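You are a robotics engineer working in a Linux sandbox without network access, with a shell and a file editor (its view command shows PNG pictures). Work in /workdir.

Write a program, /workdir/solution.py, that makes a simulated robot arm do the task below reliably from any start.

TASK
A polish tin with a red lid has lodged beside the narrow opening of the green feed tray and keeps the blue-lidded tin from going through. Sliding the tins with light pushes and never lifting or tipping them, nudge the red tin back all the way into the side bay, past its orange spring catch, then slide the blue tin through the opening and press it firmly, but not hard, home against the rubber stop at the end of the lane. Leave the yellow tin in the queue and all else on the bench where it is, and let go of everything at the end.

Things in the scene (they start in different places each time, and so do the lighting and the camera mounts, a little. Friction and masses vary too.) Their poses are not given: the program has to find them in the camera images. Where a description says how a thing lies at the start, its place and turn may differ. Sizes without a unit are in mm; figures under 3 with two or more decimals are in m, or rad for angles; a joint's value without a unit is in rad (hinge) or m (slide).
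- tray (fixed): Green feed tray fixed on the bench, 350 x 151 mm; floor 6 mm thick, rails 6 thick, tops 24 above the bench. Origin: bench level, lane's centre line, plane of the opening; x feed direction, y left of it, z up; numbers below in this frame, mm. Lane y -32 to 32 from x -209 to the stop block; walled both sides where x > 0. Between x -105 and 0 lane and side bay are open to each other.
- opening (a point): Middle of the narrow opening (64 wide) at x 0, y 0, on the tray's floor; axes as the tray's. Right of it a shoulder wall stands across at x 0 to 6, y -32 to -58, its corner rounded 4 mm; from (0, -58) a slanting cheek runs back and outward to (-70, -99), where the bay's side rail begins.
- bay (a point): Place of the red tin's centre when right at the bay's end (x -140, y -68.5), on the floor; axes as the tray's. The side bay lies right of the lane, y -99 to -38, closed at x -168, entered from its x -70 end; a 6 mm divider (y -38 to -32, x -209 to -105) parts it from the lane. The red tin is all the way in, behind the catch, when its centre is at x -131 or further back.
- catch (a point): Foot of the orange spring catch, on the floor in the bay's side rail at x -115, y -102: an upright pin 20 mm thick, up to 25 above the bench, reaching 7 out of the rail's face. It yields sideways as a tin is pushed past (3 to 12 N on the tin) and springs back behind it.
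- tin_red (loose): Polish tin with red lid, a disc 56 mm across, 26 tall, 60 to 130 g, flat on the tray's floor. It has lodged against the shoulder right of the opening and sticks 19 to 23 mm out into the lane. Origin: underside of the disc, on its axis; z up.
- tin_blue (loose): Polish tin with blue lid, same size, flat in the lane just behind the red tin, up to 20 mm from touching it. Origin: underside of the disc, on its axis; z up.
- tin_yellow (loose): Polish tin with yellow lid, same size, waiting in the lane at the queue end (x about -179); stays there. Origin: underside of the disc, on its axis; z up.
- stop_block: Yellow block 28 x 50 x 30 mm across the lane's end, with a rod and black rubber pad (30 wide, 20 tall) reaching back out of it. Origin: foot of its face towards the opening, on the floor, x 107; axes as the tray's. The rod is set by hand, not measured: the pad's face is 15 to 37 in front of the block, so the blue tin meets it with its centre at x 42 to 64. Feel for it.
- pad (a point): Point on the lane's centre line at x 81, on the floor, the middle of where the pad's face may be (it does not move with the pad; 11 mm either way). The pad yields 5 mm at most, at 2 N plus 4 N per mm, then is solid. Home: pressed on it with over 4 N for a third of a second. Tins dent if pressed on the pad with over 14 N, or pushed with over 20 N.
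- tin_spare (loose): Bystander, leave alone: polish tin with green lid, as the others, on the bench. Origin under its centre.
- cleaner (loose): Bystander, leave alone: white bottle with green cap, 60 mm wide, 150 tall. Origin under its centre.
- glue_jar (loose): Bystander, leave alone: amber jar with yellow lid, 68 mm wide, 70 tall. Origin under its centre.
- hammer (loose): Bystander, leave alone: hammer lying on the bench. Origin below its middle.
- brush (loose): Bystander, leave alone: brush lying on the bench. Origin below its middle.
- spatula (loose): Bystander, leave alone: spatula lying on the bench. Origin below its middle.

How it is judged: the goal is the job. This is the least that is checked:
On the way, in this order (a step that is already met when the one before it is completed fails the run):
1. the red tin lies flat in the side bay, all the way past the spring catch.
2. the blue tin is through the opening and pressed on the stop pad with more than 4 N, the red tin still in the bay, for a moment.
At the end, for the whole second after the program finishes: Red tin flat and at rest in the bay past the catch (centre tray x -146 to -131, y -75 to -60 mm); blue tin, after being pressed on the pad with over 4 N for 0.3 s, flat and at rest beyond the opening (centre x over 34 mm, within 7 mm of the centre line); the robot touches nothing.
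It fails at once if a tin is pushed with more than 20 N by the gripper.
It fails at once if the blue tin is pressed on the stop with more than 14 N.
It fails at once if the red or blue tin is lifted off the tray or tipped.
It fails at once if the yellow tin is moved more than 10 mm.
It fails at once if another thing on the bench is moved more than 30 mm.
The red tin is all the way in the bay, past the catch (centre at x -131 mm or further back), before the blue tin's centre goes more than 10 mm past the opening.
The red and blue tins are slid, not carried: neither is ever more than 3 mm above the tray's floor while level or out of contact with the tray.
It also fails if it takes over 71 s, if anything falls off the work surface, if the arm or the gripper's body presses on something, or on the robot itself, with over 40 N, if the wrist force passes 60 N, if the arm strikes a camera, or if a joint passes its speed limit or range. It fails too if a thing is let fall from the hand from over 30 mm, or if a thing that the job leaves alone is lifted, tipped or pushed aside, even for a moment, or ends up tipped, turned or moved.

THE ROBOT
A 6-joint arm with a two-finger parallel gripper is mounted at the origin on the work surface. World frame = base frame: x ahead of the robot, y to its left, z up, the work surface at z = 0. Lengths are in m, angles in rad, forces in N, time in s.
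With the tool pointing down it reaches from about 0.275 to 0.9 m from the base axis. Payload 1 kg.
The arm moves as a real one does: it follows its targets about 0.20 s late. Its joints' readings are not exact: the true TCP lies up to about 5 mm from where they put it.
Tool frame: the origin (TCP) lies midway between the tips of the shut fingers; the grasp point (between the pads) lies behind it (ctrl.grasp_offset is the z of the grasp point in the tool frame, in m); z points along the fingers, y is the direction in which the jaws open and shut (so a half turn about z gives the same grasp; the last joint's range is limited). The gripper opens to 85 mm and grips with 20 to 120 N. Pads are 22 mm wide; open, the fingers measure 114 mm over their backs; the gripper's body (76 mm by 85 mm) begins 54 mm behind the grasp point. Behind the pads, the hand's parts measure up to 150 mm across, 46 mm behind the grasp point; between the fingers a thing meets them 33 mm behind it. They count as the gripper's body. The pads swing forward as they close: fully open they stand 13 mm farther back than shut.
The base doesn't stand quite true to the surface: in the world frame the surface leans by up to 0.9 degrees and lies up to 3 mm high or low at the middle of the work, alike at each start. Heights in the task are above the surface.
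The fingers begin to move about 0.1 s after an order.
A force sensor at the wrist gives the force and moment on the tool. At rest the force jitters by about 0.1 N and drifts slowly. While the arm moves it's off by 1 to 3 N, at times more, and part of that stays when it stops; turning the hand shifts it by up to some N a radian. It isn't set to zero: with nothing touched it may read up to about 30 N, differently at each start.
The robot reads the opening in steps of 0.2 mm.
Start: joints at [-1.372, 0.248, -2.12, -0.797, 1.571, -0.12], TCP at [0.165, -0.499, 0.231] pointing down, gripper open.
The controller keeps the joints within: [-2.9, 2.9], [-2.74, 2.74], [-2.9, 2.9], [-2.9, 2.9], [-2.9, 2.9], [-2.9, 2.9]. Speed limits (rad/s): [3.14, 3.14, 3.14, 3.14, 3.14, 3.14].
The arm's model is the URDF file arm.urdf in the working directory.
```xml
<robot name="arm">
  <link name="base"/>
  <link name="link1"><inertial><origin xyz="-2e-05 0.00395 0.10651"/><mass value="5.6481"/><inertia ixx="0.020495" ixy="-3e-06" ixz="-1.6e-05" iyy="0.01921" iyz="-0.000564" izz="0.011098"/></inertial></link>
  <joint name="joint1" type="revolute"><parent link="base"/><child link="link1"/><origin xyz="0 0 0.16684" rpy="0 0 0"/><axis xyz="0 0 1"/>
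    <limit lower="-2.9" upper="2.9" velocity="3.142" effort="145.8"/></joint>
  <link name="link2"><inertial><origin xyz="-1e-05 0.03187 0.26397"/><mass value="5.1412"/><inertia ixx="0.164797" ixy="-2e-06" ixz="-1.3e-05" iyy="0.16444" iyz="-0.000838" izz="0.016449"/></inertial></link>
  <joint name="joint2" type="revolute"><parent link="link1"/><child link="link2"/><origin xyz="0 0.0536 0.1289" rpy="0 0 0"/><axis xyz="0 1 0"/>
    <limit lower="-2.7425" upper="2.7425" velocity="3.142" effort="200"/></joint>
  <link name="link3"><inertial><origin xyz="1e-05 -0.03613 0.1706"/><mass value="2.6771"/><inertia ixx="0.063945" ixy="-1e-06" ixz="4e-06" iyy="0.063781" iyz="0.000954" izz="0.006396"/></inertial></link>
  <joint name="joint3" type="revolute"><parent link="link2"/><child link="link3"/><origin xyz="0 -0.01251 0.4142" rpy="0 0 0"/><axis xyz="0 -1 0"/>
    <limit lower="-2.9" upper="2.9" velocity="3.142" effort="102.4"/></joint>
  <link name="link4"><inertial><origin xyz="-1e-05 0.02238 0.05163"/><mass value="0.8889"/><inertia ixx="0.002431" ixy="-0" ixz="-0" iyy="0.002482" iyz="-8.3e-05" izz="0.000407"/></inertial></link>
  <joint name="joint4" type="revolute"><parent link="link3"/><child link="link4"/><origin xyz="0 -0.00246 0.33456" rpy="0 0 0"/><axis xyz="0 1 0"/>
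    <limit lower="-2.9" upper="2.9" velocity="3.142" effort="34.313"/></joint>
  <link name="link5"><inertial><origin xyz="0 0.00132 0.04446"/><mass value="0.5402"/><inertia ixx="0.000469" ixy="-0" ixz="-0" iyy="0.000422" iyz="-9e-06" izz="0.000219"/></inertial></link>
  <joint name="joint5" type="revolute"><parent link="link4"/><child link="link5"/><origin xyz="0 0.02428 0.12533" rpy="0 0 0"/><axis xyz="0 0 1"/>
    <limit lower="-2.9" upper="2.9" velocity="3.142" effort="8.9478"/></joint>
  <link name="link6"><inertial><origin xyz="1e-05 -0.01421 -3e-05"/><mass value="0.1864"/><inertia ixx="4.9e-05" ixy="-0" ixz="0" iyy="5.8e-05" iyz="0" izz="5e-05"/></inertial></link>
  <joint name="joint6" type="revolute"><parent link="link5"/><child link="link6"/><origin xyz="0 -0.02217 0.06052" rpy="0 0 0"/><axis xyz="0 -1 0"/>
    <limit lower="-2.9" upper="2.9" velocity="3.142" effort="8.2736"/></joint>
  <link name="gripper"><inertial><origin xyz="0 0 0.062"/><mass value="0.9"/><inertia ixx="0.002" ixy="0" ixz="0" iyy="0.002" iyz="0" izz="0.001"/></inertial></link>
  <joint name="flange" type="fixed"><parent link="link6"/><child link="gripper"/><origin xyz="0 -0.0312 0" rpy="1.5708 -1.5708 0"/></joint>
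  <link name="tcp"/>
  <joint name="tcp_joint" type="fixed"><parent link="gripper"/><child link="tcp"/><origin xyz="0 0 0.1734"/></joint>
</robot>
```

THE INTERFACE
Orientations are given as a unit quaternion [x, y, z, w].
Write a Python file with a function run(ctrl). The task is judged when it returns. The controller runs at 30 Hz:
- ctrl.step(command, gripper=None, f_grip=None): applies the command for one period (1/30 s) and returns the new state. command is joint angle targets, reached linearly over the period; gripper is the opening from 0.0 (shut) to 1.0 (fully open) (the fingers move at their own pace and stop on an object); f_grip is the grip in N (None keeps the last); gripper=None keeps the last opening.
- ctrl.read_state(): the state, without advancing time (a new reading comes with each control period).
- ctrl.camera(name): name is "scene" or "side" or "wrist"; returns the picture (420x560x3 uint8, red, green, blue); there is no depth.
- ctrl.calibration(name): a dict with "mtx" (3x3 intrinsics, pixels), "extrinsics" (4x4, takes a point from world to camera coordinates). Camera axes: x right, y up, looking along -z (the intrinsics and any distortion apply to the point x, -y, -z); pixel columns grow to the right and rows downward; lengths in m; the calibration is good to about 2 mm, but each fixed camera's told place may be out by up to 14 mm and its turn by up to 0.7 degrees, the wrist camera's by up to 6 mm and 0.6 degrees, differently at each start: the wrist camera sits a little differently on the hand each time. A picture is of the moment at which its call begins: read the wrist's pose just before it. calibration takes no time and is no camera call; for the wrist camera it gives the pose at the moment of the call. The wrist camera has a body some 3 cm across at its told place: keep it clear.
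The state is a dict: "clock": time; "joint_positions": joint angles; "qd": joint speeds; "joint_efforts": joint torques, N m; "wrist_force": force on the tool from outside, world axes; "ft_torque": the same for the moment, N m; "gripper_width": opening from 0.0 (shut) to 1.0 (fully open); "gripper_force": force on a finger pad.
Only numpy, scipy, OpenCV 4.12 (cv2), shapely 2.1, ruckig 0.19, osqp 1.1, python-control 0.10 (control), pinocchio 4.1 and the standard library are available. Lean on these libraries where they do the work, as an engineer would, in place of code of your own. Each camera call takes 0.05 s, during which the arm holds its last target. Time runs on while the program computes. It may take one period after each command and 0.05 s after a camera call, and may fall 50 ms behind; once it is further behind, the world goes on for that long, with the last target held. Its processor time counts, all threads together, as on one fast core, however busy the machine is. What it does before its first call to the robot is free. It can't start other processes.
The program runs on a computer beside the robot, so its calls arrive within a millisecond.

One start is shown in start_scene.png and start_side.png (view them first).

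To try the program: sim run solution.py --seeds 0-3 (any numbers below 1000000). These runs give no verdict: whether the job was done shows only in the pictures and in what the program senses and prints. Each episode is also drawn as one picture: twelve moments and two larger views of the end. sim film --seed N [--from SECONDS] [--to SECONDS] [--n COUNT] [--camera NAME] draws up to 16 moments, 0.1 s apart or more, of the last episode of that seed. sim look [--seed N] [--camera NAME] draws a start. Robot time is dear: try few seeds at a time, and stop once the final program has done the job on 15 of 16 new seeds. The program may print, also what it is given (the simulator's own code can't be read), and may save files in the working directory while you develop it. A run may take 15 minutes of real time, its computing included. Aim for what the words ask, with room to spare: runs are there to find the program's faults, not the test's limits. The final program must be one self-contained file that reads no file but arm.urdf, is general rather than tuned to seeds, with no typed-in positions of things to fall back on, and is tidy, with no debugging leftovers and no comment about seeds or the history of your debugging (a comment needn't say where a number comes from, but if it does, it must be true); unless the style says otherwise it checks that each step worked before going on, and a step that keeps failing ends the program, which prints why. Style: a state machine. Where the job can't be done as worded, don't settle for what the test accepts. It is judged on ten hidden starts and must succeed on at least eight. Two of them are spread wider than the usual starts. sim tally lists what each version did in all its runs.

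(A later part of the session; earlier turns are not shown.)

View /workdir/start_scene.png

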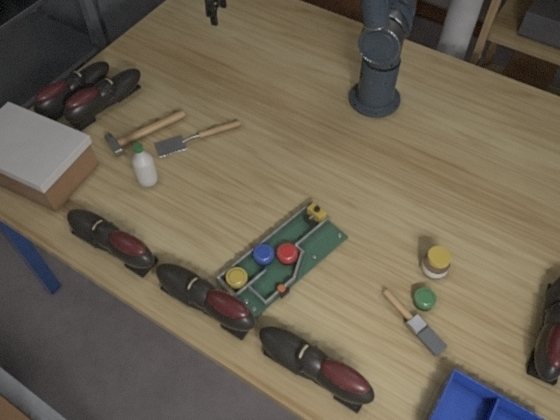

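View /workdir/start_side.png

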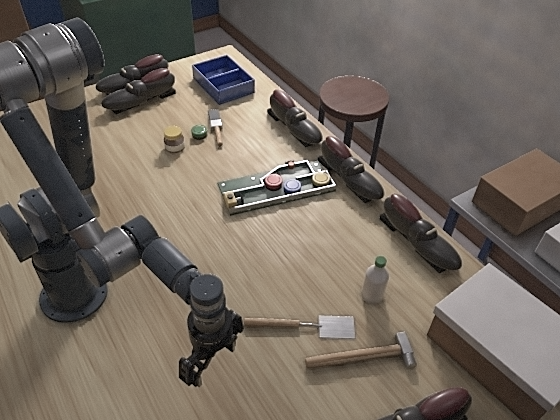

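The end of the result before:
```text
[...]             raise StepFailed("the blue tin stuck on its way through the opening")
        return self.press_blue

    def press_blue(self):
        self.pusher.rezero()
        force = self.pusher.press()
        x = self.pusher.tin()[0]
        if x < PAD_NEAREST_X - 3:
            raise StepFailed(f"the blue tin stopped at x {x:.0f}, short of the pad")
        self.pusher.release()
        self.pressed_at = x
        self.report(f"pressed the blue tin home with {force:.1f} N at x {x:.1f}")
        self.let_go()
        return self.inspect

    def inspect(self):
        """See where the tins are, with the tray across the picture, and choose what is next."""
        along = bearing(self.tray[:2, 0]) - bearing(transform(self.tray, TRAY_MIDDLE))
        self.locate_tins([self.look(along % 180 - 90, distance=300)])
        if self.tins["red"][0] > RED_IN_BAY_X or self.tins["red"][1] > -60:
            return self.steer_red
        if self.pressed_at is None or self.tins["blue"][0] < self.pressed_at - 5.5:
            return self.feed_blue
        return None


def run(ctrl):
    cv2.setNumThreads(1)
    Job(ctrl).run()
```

```bash
cd /workdir; sim run solution.py --seeds 5000-5003 | tee data/final.txt
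```

```text
seed 5000: ran (48.03 s, 0.92 s of it while the program computed)
  peaks (forces smoothed over 0.04 s; joint_speed as a share of its limit): {'wrist_N': 9.21, 'joint_speed': 0.63}
  printed:
    [  8.7 s] tins: red (-35.6, -39.4), blue (-87.6, 1.9), yellow (-179.5, 2.2)
    [ 25.9 s] tins: red (-139.8, -66.7), blue (-87.5, 2.2), yellow (-179.5, 2.6)
    [ 42.7 s] pressed the blue tin home with 7.7 N at x 60.7
    [ 46.7 s] tins: red (-139.8, -66.9), blue (59.2, 0.1), yellow (-179.5, 2.6)
    [ 46.7 s] done: the red tin is in the bay and the blue tin is home
seed 5001: ran (46.76 s, 0.94 s of it while the program computed)
  peaks (forces smoothed over 0.04 s; joint_speed as a share of its limit): {'wrist_N': 9.39, 'joint_speed': 0.63}
  printed:
    [  8.7 s] tins: red (-31.1, -39.2), blue (-90.7, 2.6), yellow (-179.5, 2.3)
    [ 26.1 s] tins: red (-140.0, -67.2), blue (-90.3, 2.3), yellow (-179.3, 2.5)
    [ 41.3 s] pressed the blue tin home with 7.7 N at x 51.0
    [ 45.4 s] tins: red (-139.8, -67.1), blue (49.6, 0.3), yellow (-179.2, 2.8)
    [ 45.4 s] done: the red tin is in the bay and the blue tin is home
seed 5002: ran (45.79 s, 0.97 s of it while the program computed)
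  peaks (forces smoothed over 0.04 s; joint_speed as a share of its limit): {'wrist_N': 8.14, 'joint_speed': 0.63}
  printed:
    [  8.4 s] tins: red (-34.8, -40.0), blue (-82.1, 3.0), yellow (-179.5, -2.7)
    [ 25.6 s] tins: red (-139.7, -67.1), blue (-82.1, 3.1), yellow (-179.4, -2.1)
    [ 40.4 s] pressed the blue tin home with 7.5 N at x 51.9
    [ 44.4 s] tins: red (-139.7, -67.1), blue (50.4, 1.5), yellow (-177.4, -3.1)
    [ 44.4 s] done: the red tin is in the bay and the blue tin is home
seed 5003: ran (48.06 s, 0.84 s of it while the program computed)
  peaks (forces smoothed over 0.04 s; joint_speed as a share of its limit): {'wrist_N': 8.82, 'joint_speed': 0.63}
  printed:
    [  8.5 s] tins: red (-33.8, -38.8), blue (-82.9, 1.6), yellow (-180.3, -0.7)
    [ 25.7 s] tins: red (-139.8, -67.3), blue (-82.9, 1.8), yellow (-180.3, -0.7)
    [ 42.7 s] pressed the blue tin home with 7.7 N at x 63.2
    [ 46.7 s] tins: red (-139.8, -67.2), blue (61.7, 0.9), yellow (-180.3, -0.4)
    [ 46.7 s] done: the red tin is in the bay and the blue tin is home
seed 5000 drawn, picture: /workdir/pics/film_19_5000.png
seed 5001 drawn, picture: /workdir/pics/film_19_5001.png
seed 5002 drawn, picture: /workdir/pics/film_19_5002.png
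seed 5003 drawn, picture: /workdir/pics/film_19_5003.png
4 run
```

```bash
cd /workdir; a=$(sim film --seed 5002 --from 28.5 --to 32 --n 6 --camera wrist | awk '{print $2}'); b=$(sim film --seed 5002 --from 41.4 --to 42.6 --n 6 --camera wrist | awk '{print $2}'); python3 -c "
import cv2,numpy as np
cv2.imwrite('pics/m.png',np.vstack([cv2.imread('$a'),cv2.imread('$b')]))"
```

View /workdir/pics/m.png

View /workdir/pics/film_19_5002.png

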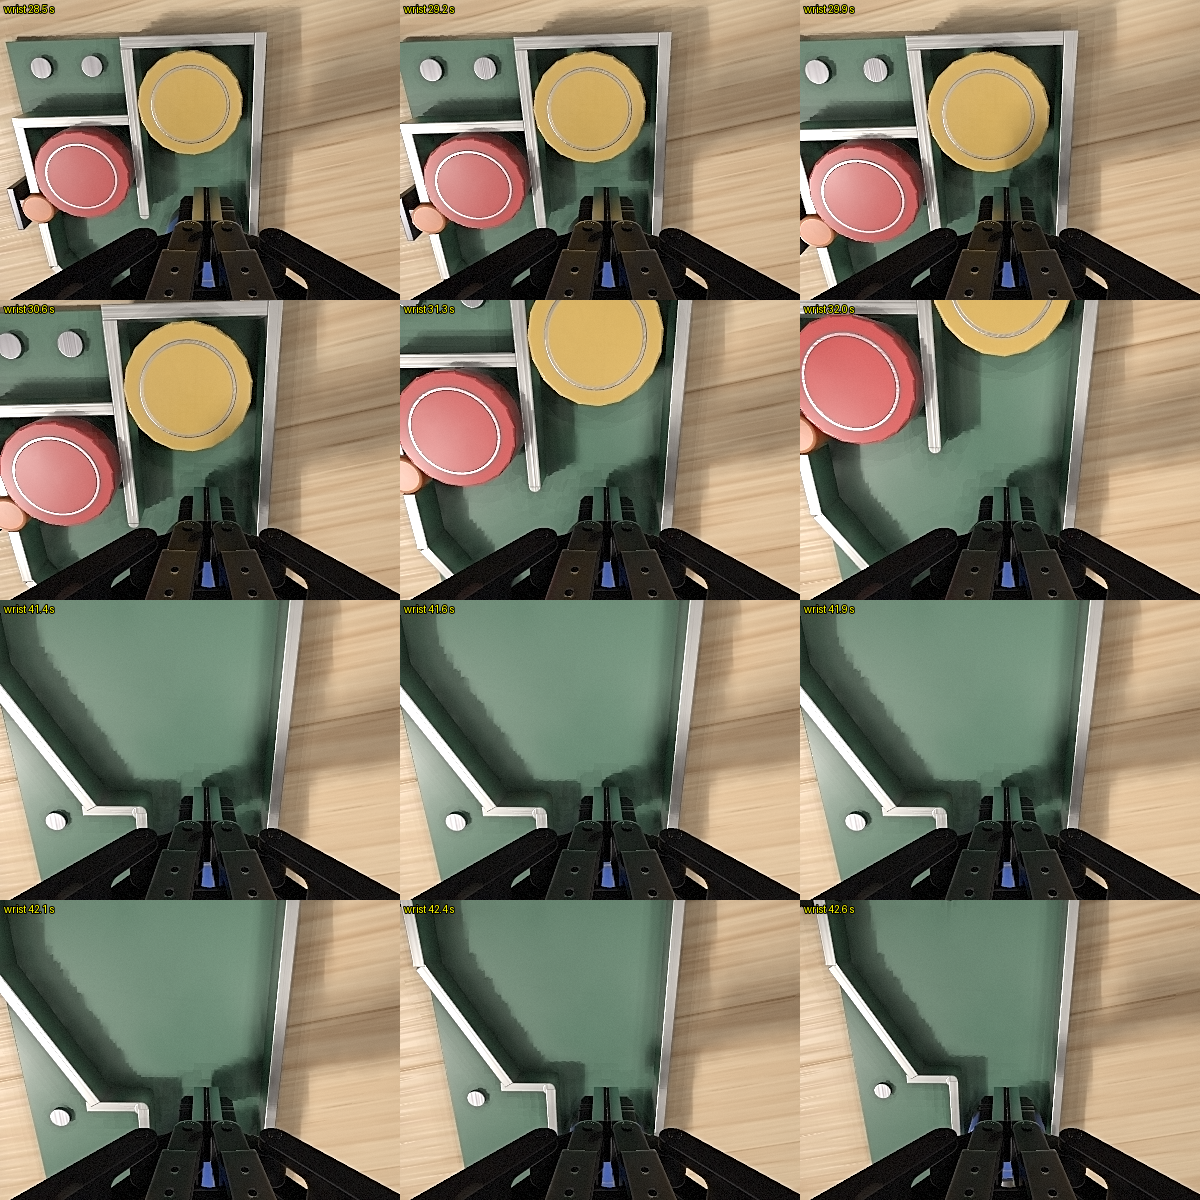

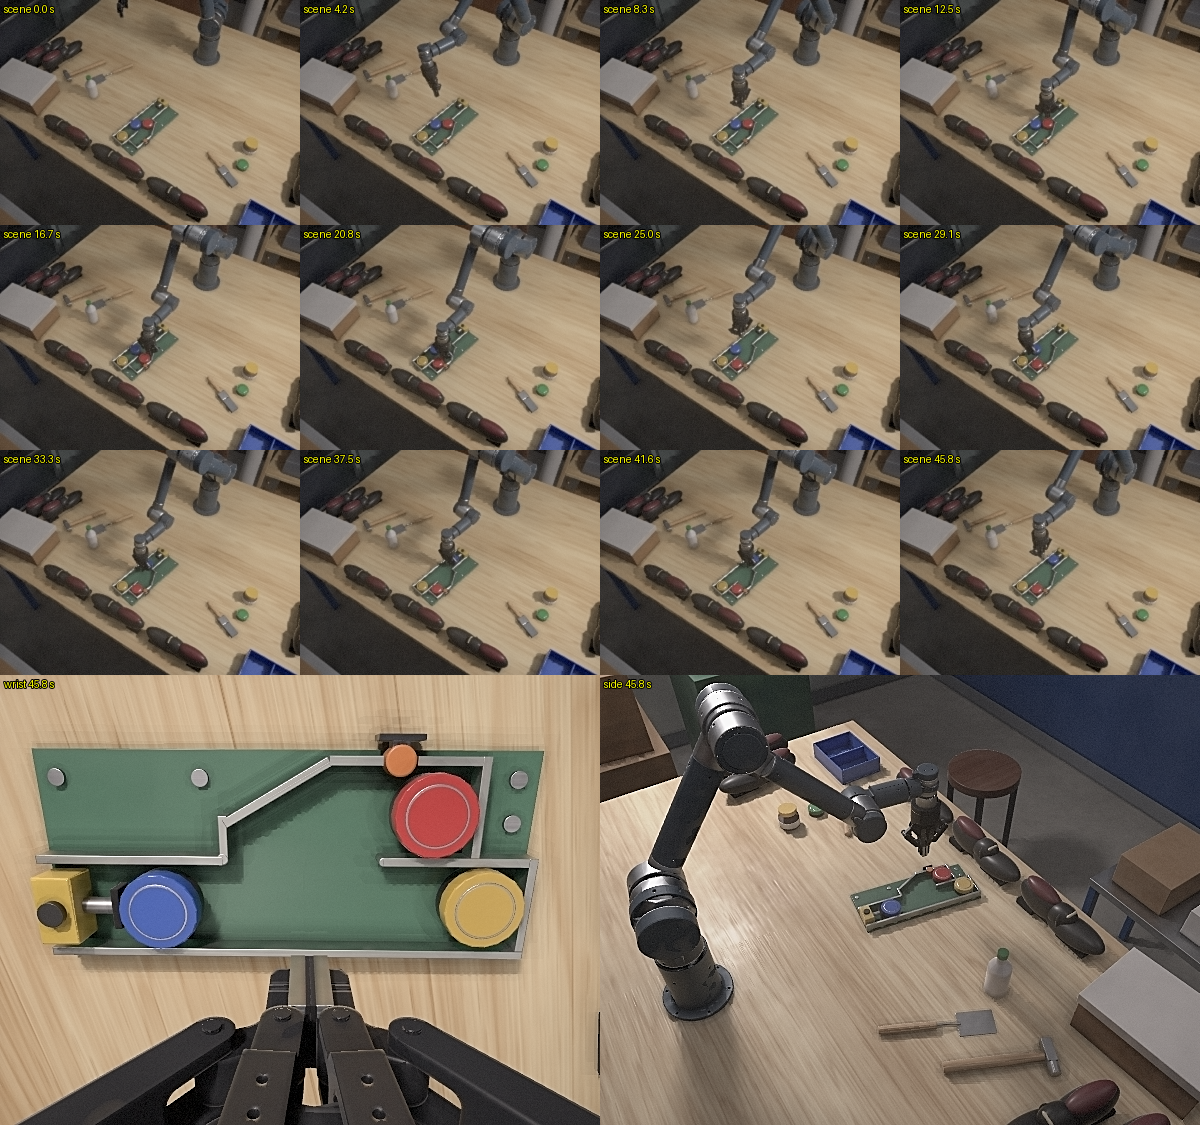

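```bash
cd /workdir; for r in 5004-5007 5008-5011 5012-5015; do sim run solution.py --seeds $r > data/batch.txt; cat data/batch.txt >> data/final.txt; grep -v -e drawn -e printed data/batch.txt | sed 's/(forces smoothed.*limit)//'; [ $(grep -c 'done:' data/batch.txt) = 4 ] || break; done
python3 -c "
import cv2,numpy as np,re
F=re.findall(r'picture: (\S+)',open('data/final.txt').read());I=[cv2.imread(f) for f in F]
I=[np.vstack([cv2.resize(i[695:1025,:600],(450,248)),cv2.resize(np.hstack([i[:225,:300],i[450:675,900:]]),(450,169))]) for i in I]
cv2.imwrite('pics/m.png',np.vstack([np.hstack(I[k:k+4]) for k in range(0,len(I),4)]))"; sim tally
```

View /workdir/pics/m.png

```text
seed 5004: ran (46.62 s, 1.07 s of it while the program computed)
  peaks : {'wrist_N': 9.7, 'joint_speed': 0.63}
    [  8.7 s] tins: red (-34.6, -39.9), blue (-89.3, 2.2), yellow (-179.7, 2.5)
    [ 26.1 s] tins: red (-140.1, -67.0), blue (-89.2, 2.2), yellow (-179.9, 2.2)
    [ 41.3 s] pressed the blue tin home with 7.8 N at x 51.1
    [ 45.3 s] tins: red (-140.1, -67.0), blue (49.4, 1.5), yellow (-180.0, 2.4)
    [ 45.3 s] done: the red tin is in the bay and the blue tin is home
seed 5005: ran (48.4 s, 0.98 s of it while the program computed)
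  peaks : {'wrist_N': 8.33, 'joint_speed': 0.63}
    [  8.6 s] tins: red (-30.1, -39.4), blue (-90.6, 2.8), yellow (-177.6, 1.7)
    [ 26.0 s] tins: red (-139.8, -67.4), blue (-90.2, 2.5), yellow (-176.9, 2.2)
    [ 43.0 s] pressed the blue tin home with 7.6 N at x 62.8
    [ 47.0 s] tins: red (-139.8, -67.2), blue (61.2, 1.2), yellow (-178.1, 0.7)
    [ 47.0 s] done: the red tin is in the bay and the blue tin is home
seed 5006: ran (48.45 s, 0.9 s of it while the program computed)
  peaks : {'wrist_N': 9.57, 'joint_speed': 0.63}
    [  8.6 s] tins: red (-33.3, -38.7), blue (-85.7, -0.2), yellow (-178.7, -2.0)
    [ 25.8 s] tins: red (-140.3, -67.5), blue (-85.8, -0.3), yellow (-178.8, -1.9)
    [ 43.0 s] pressed the blue tin home with 7.8 N at x 63.4
    [ 47.1 s] tins: red (-140.1, -67.5), blue (61.8, 0.1), yellow (-178.9, -2.1)
    [ 47.1 s] done: the red tin is in the bay and the blue tin is home
seed 5007: ran (45.61 s, 1.29 s of it while the program computed)
  peaks : {'wrist_N': 9.7, 'joint_speed': 0.63}
    [  8.3 s] tins: red (-36.3, -41.1), blue (-83.7, 2.7), yellow (-179.3, -1.3)
    [ 25.4 s] tins: red (-139.8, -67.4), blue (-83.5, 2.4), yellow (-179.5, -1.6)
    [ 40.0 s] pressed the blue tin home with 7.7 N at x 47.0
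    [ 44.1 s] tins: red (-139.7, -67.3), blue (45.4, 1.1), yellow (-179.5, -1.6)
    [ 44.1 s] done: the red tin is in the bay and the blue tin is home
4 run
seed 5008: ran (45.67 s, 0.92 s of it while the program computed)
  peaks : {'wrist_N': 9.25, 'joint_speed': 0.63}
    [  8.4 s] tins: red (-36.7, -40.1), blue (-91.6, 2.7), yellow (-179.9, -1.5)
    [ 25.5 s] tins: red (-139.9, -67.2), blue (-91.6, 2.6), yellow (-180.5, -1.2)
    [ 40.2 s] pressed the blue tin home with 7.8 N at x 48.0
    [ 44.3 s] tins: red (-139.9, -67.0), blue (46.1, 1.3), yellow (-180.4, -1.4)
    [ 44.3 s] done: the red tin is in the bay and the blue tin is home
seed 5009: ran (48.9 s, 0.98 s of it while the program computed)
  peaks : {'wrist_N': 9.69, 'joint_speed': 0.63}
    [  9.0 s] tins: red (-17.6, -3.5), blue (-82.4, 1.2), yellow (-178.7, -0.5)
    [ 27.4 s] tins: red (-140.3, -67.3), blue (-82.3, 1.4), yellow (-178.8, -0.6)
    [ 43.6 s] pressed the blue tin home with 7.7 N at x 59.1
    [ 47.5 s] tins: red (-139.9, -67.0), blue (57.7, 0.2), yellow (-178.8, -0.6)
    [ 47.5 s] done: the red tin is in the bay and the blue tin is home
seed 5010: ran (46.48 s, 0.87 s of it while the program computed)
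  peaks : {'wrist_N': 8.29, 'joint_speed': 0.63}
    [  8.7 s] tins: red (-30.2, -39.3), blue (-81.7, -0.3), yellow (-179.1, -1.6)
    [ 25.8 s] tins: red (-140.2, -67.1), blue (-82.0, 0.2), yellow (-179.4, -1.6)
    [ 41.3 s] pressed the blue tin home with 7.5 N at x 56.7
    [ 45.1 s] tins: red (-140.1, -67.1), blue (55.1, 0.2), yellow (-179.4, -1.6)
    [ 45.1 s] done: the red tin is in the bay and the blue tin is home
seed 5011: ran (48.6 s, 0.88 s of it while the program computed)
  peaks : {'wrist_N': 8.57, 'joint_speed': 0.63}
    [  8.5 s] tins: red (-29.6, -40.4), blue (-90.1, 3.2), yellow (-179.7, 2.1)
    [ 25.9 s] tins: red (-139.7, -67.3), blue (-90.0, 3.3), yellow (-179.8, 2.2)
    [ 43.1 s] pressed the blue tin home with 7.7 N at x 64.7
    [ 47.2 s] tins: red (-139.4, -67.3), blue (63.0, 1.7), yellow (-180.0, 2.0)
    [ 47.2 s] done: the red tin is in the bay and the blue tin is home
4 run
seed 5012: ran (44.86 s, 0.88 s of it while the program computed)
  peaks : {'wrist_N': 8.2, 'joint_speed': 0.63}
    [  8.6 s] tins: red (-33.6, -39.4), blue (-80.6, -0.3), yellow (-178.9, -2.0)
    [ 25.7 s] tins: red (-140.2, -66.8), blue (-80.4, -0.1), yellow (-179.1, -2.0)
    [ 39.6 s] pressed the blue tin home with 7.6 N at x 46.4
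    [ 43.5 s] tins: red (-140.2, -66.8), blue (45.2, -0.1), yellow (-179.2, -1.9)
    [ 43.5 s] done: the red tin is in the bay and the blue tin is home
seed 5013: ran (44.55 s, 0.83 s of it while the program computed)
  peaks : {'wrist_N': 8.12, 'joint_speed': 0.63}
    [  8.6 s] tins: red (-33.9, -40.6), blue (-82.9, 0.5), yellow (-179.6, 0.8)
    [ 25.7 s] tins: red (-140.1, -66.8), blue (-83.1, 0.7), yellow (-179.7, 0.5)
    [ 39.4 s] pressed the blue tin home with 7.4 N at x 46.0
    [ 43.2 s] tins: red (-140.1, -67.3), blue (44.5, 0.6), yellow (-179.7, 0.7)
    [ 43.2 s] done: the red tin is in the bay and the blue tin is home
seed 5014: ran (45.83 s, 0.97 s of it while the program computed)
  peaks : {'wrist_N': 8.35, 'joint_speed': 0.63}
    [  8.8 s] tins: red (-35.9, -40.4), blue (-88.0, -5.9), yellow (-179.9, 1.0)
    [ 25.8 s] tins: red (-139.7, -66.9), blue (-88.1, -5.6), yellow (-179.7, 0.8)
    [ 40.6 s] pressed the blue tin home with 7.7 N at x 51.1
    [ 44.5 s] tins: red (-140.0, -66.8), blue (49.6, -1.1), yellow (-179.7, 0.8)
    [ 44.5 s] done: the red tin is in the bay and the blue tin is home
seed 5015: ran (45.79 s, 0.88 s of it while the program computed)
  peaks : {'wrist_N': 9.17, 'joint_speed': 0.63}
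    [  8.8 s] tins: red (-34.5, -36.0), blue (-84.6, 0.3), yellow (-179.8, -0.8)
    [ 26.0 s] tins: red (-139.7, -67.1), blue (-84.6, 0.5), yellow (-179.7, -0.9)
    [ 40.5 s] pressed the blue tin home with 7.6 N at x 48.6
    [ 44.4 s] tins: red (-139.7, -67.1), blue (47.1, 0.9), yellow (-179.8, -0.9)
    [ 44.4 s] done: the red tin is in the bay and the blue tin is home
4 run
version 1, dev/survey.py: 1 runs, on seeds 0; peak wrist force 1 N, highest fall 0 mm, largest shift of a thing to be left alone 0 mm
version 2, dev/logged.py: 1 runs, on seeds 0; peak wrist force 7 N, highest fall 0 mm, largest shift of a thing to be left alone 0 mm
version 3, dev/logged.py: 3 runs, on seeds 1-3; peak wrist force 8 N, highest fall 8 mm, largest shift of a thing to be left alone 0 mm
version 4, dev/logged.py: 2 runs, on seeds 1-2; peak wrist force 9 N, highest fall 0 mm, largest shift of a thing to be left alone 0 mm
version 5, dev/l_tight.py: 1 runs, on seeds 4; peak wrist force 8 N, highest fall 0 mm, largest shift of a thing to be left alone 0 mm
version 6, dev/l_retry.py: 1 runs, on seeds 5; peak wrist force 9 N, highest fall 0 mm, largest shift of a thing to be left alone 0 mm
version 7, dev/logged.py: 3 runs, on seeds 204,223,235; peak wrist force 2 N, highest fall 0 mm, largest shift of a thing to be left alone 0 mm
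version 8, dev/logged.py: 3 runs, on seeds 204,223,235; peak wrist force 10 N, highest fall 0 mm, largest shift of a thing to be left alone 0 mm
version 9, solution.py as it stands: 16 runs, on seeds 5000-5015; peak wrist force 10 N, highest fall 0 mm, largest shift of a thing to be left alone 0 mm
```

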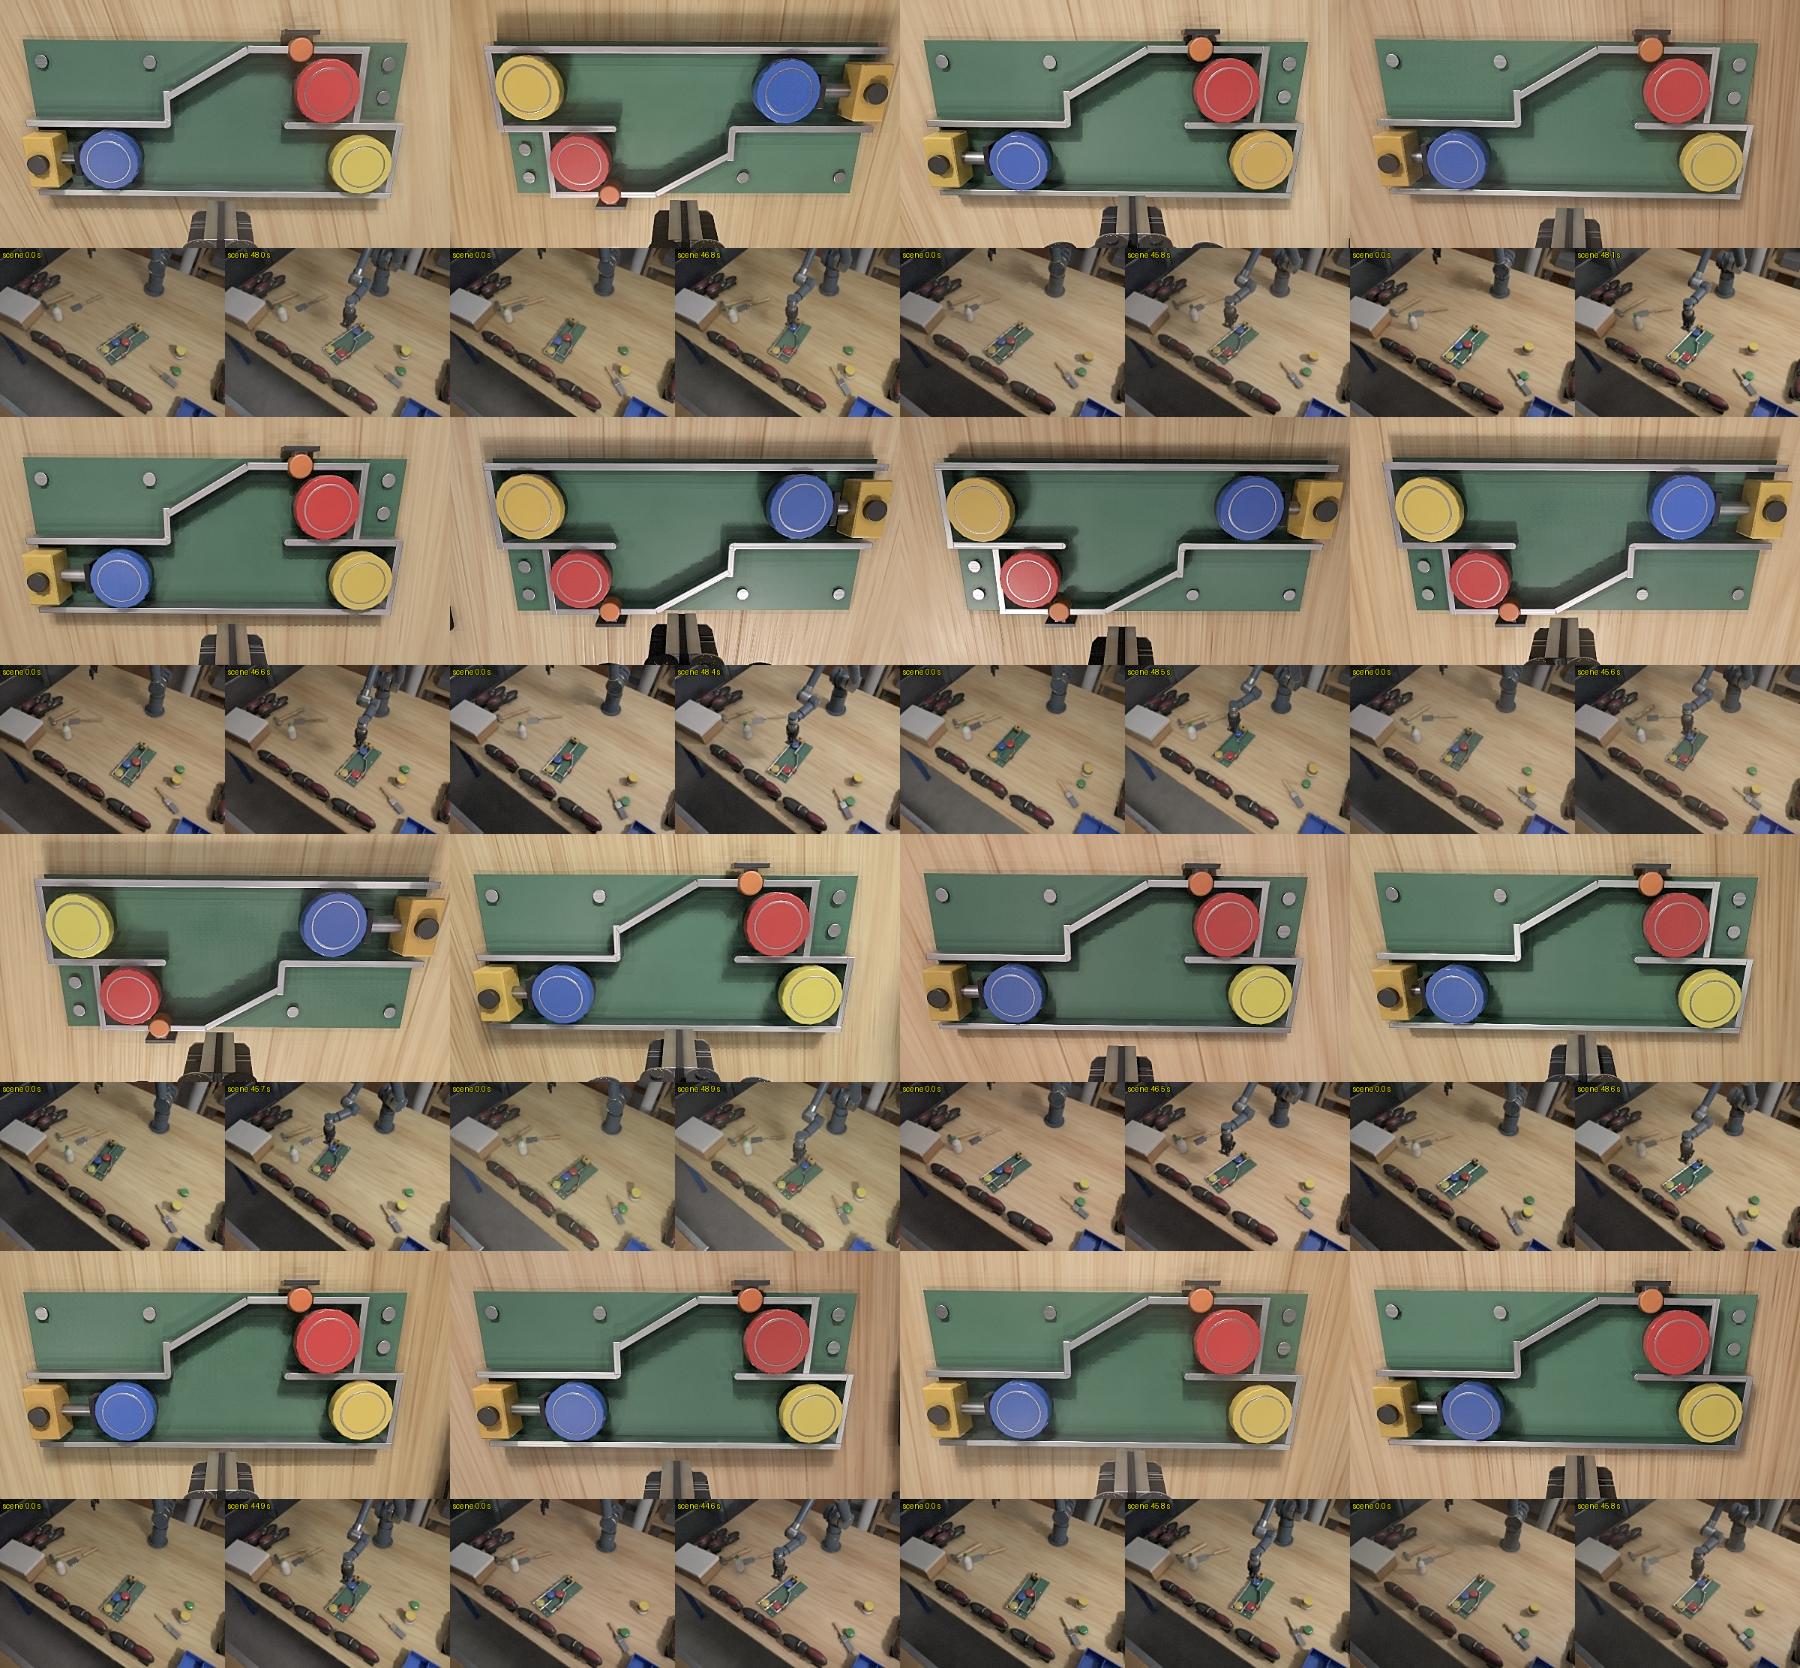

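```bash
cd /workdir; cp $(sed -n 105p data/looks.txt) pics/m.png
```

View /workdir/pics/m.png

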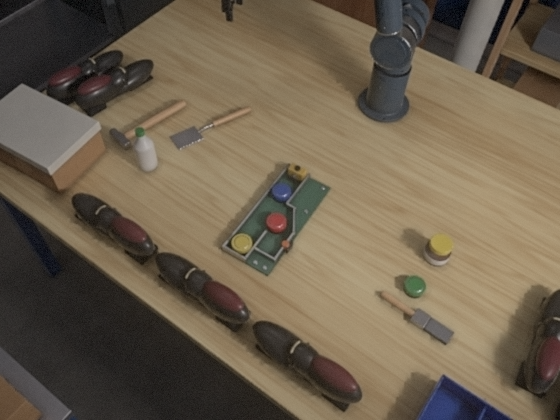

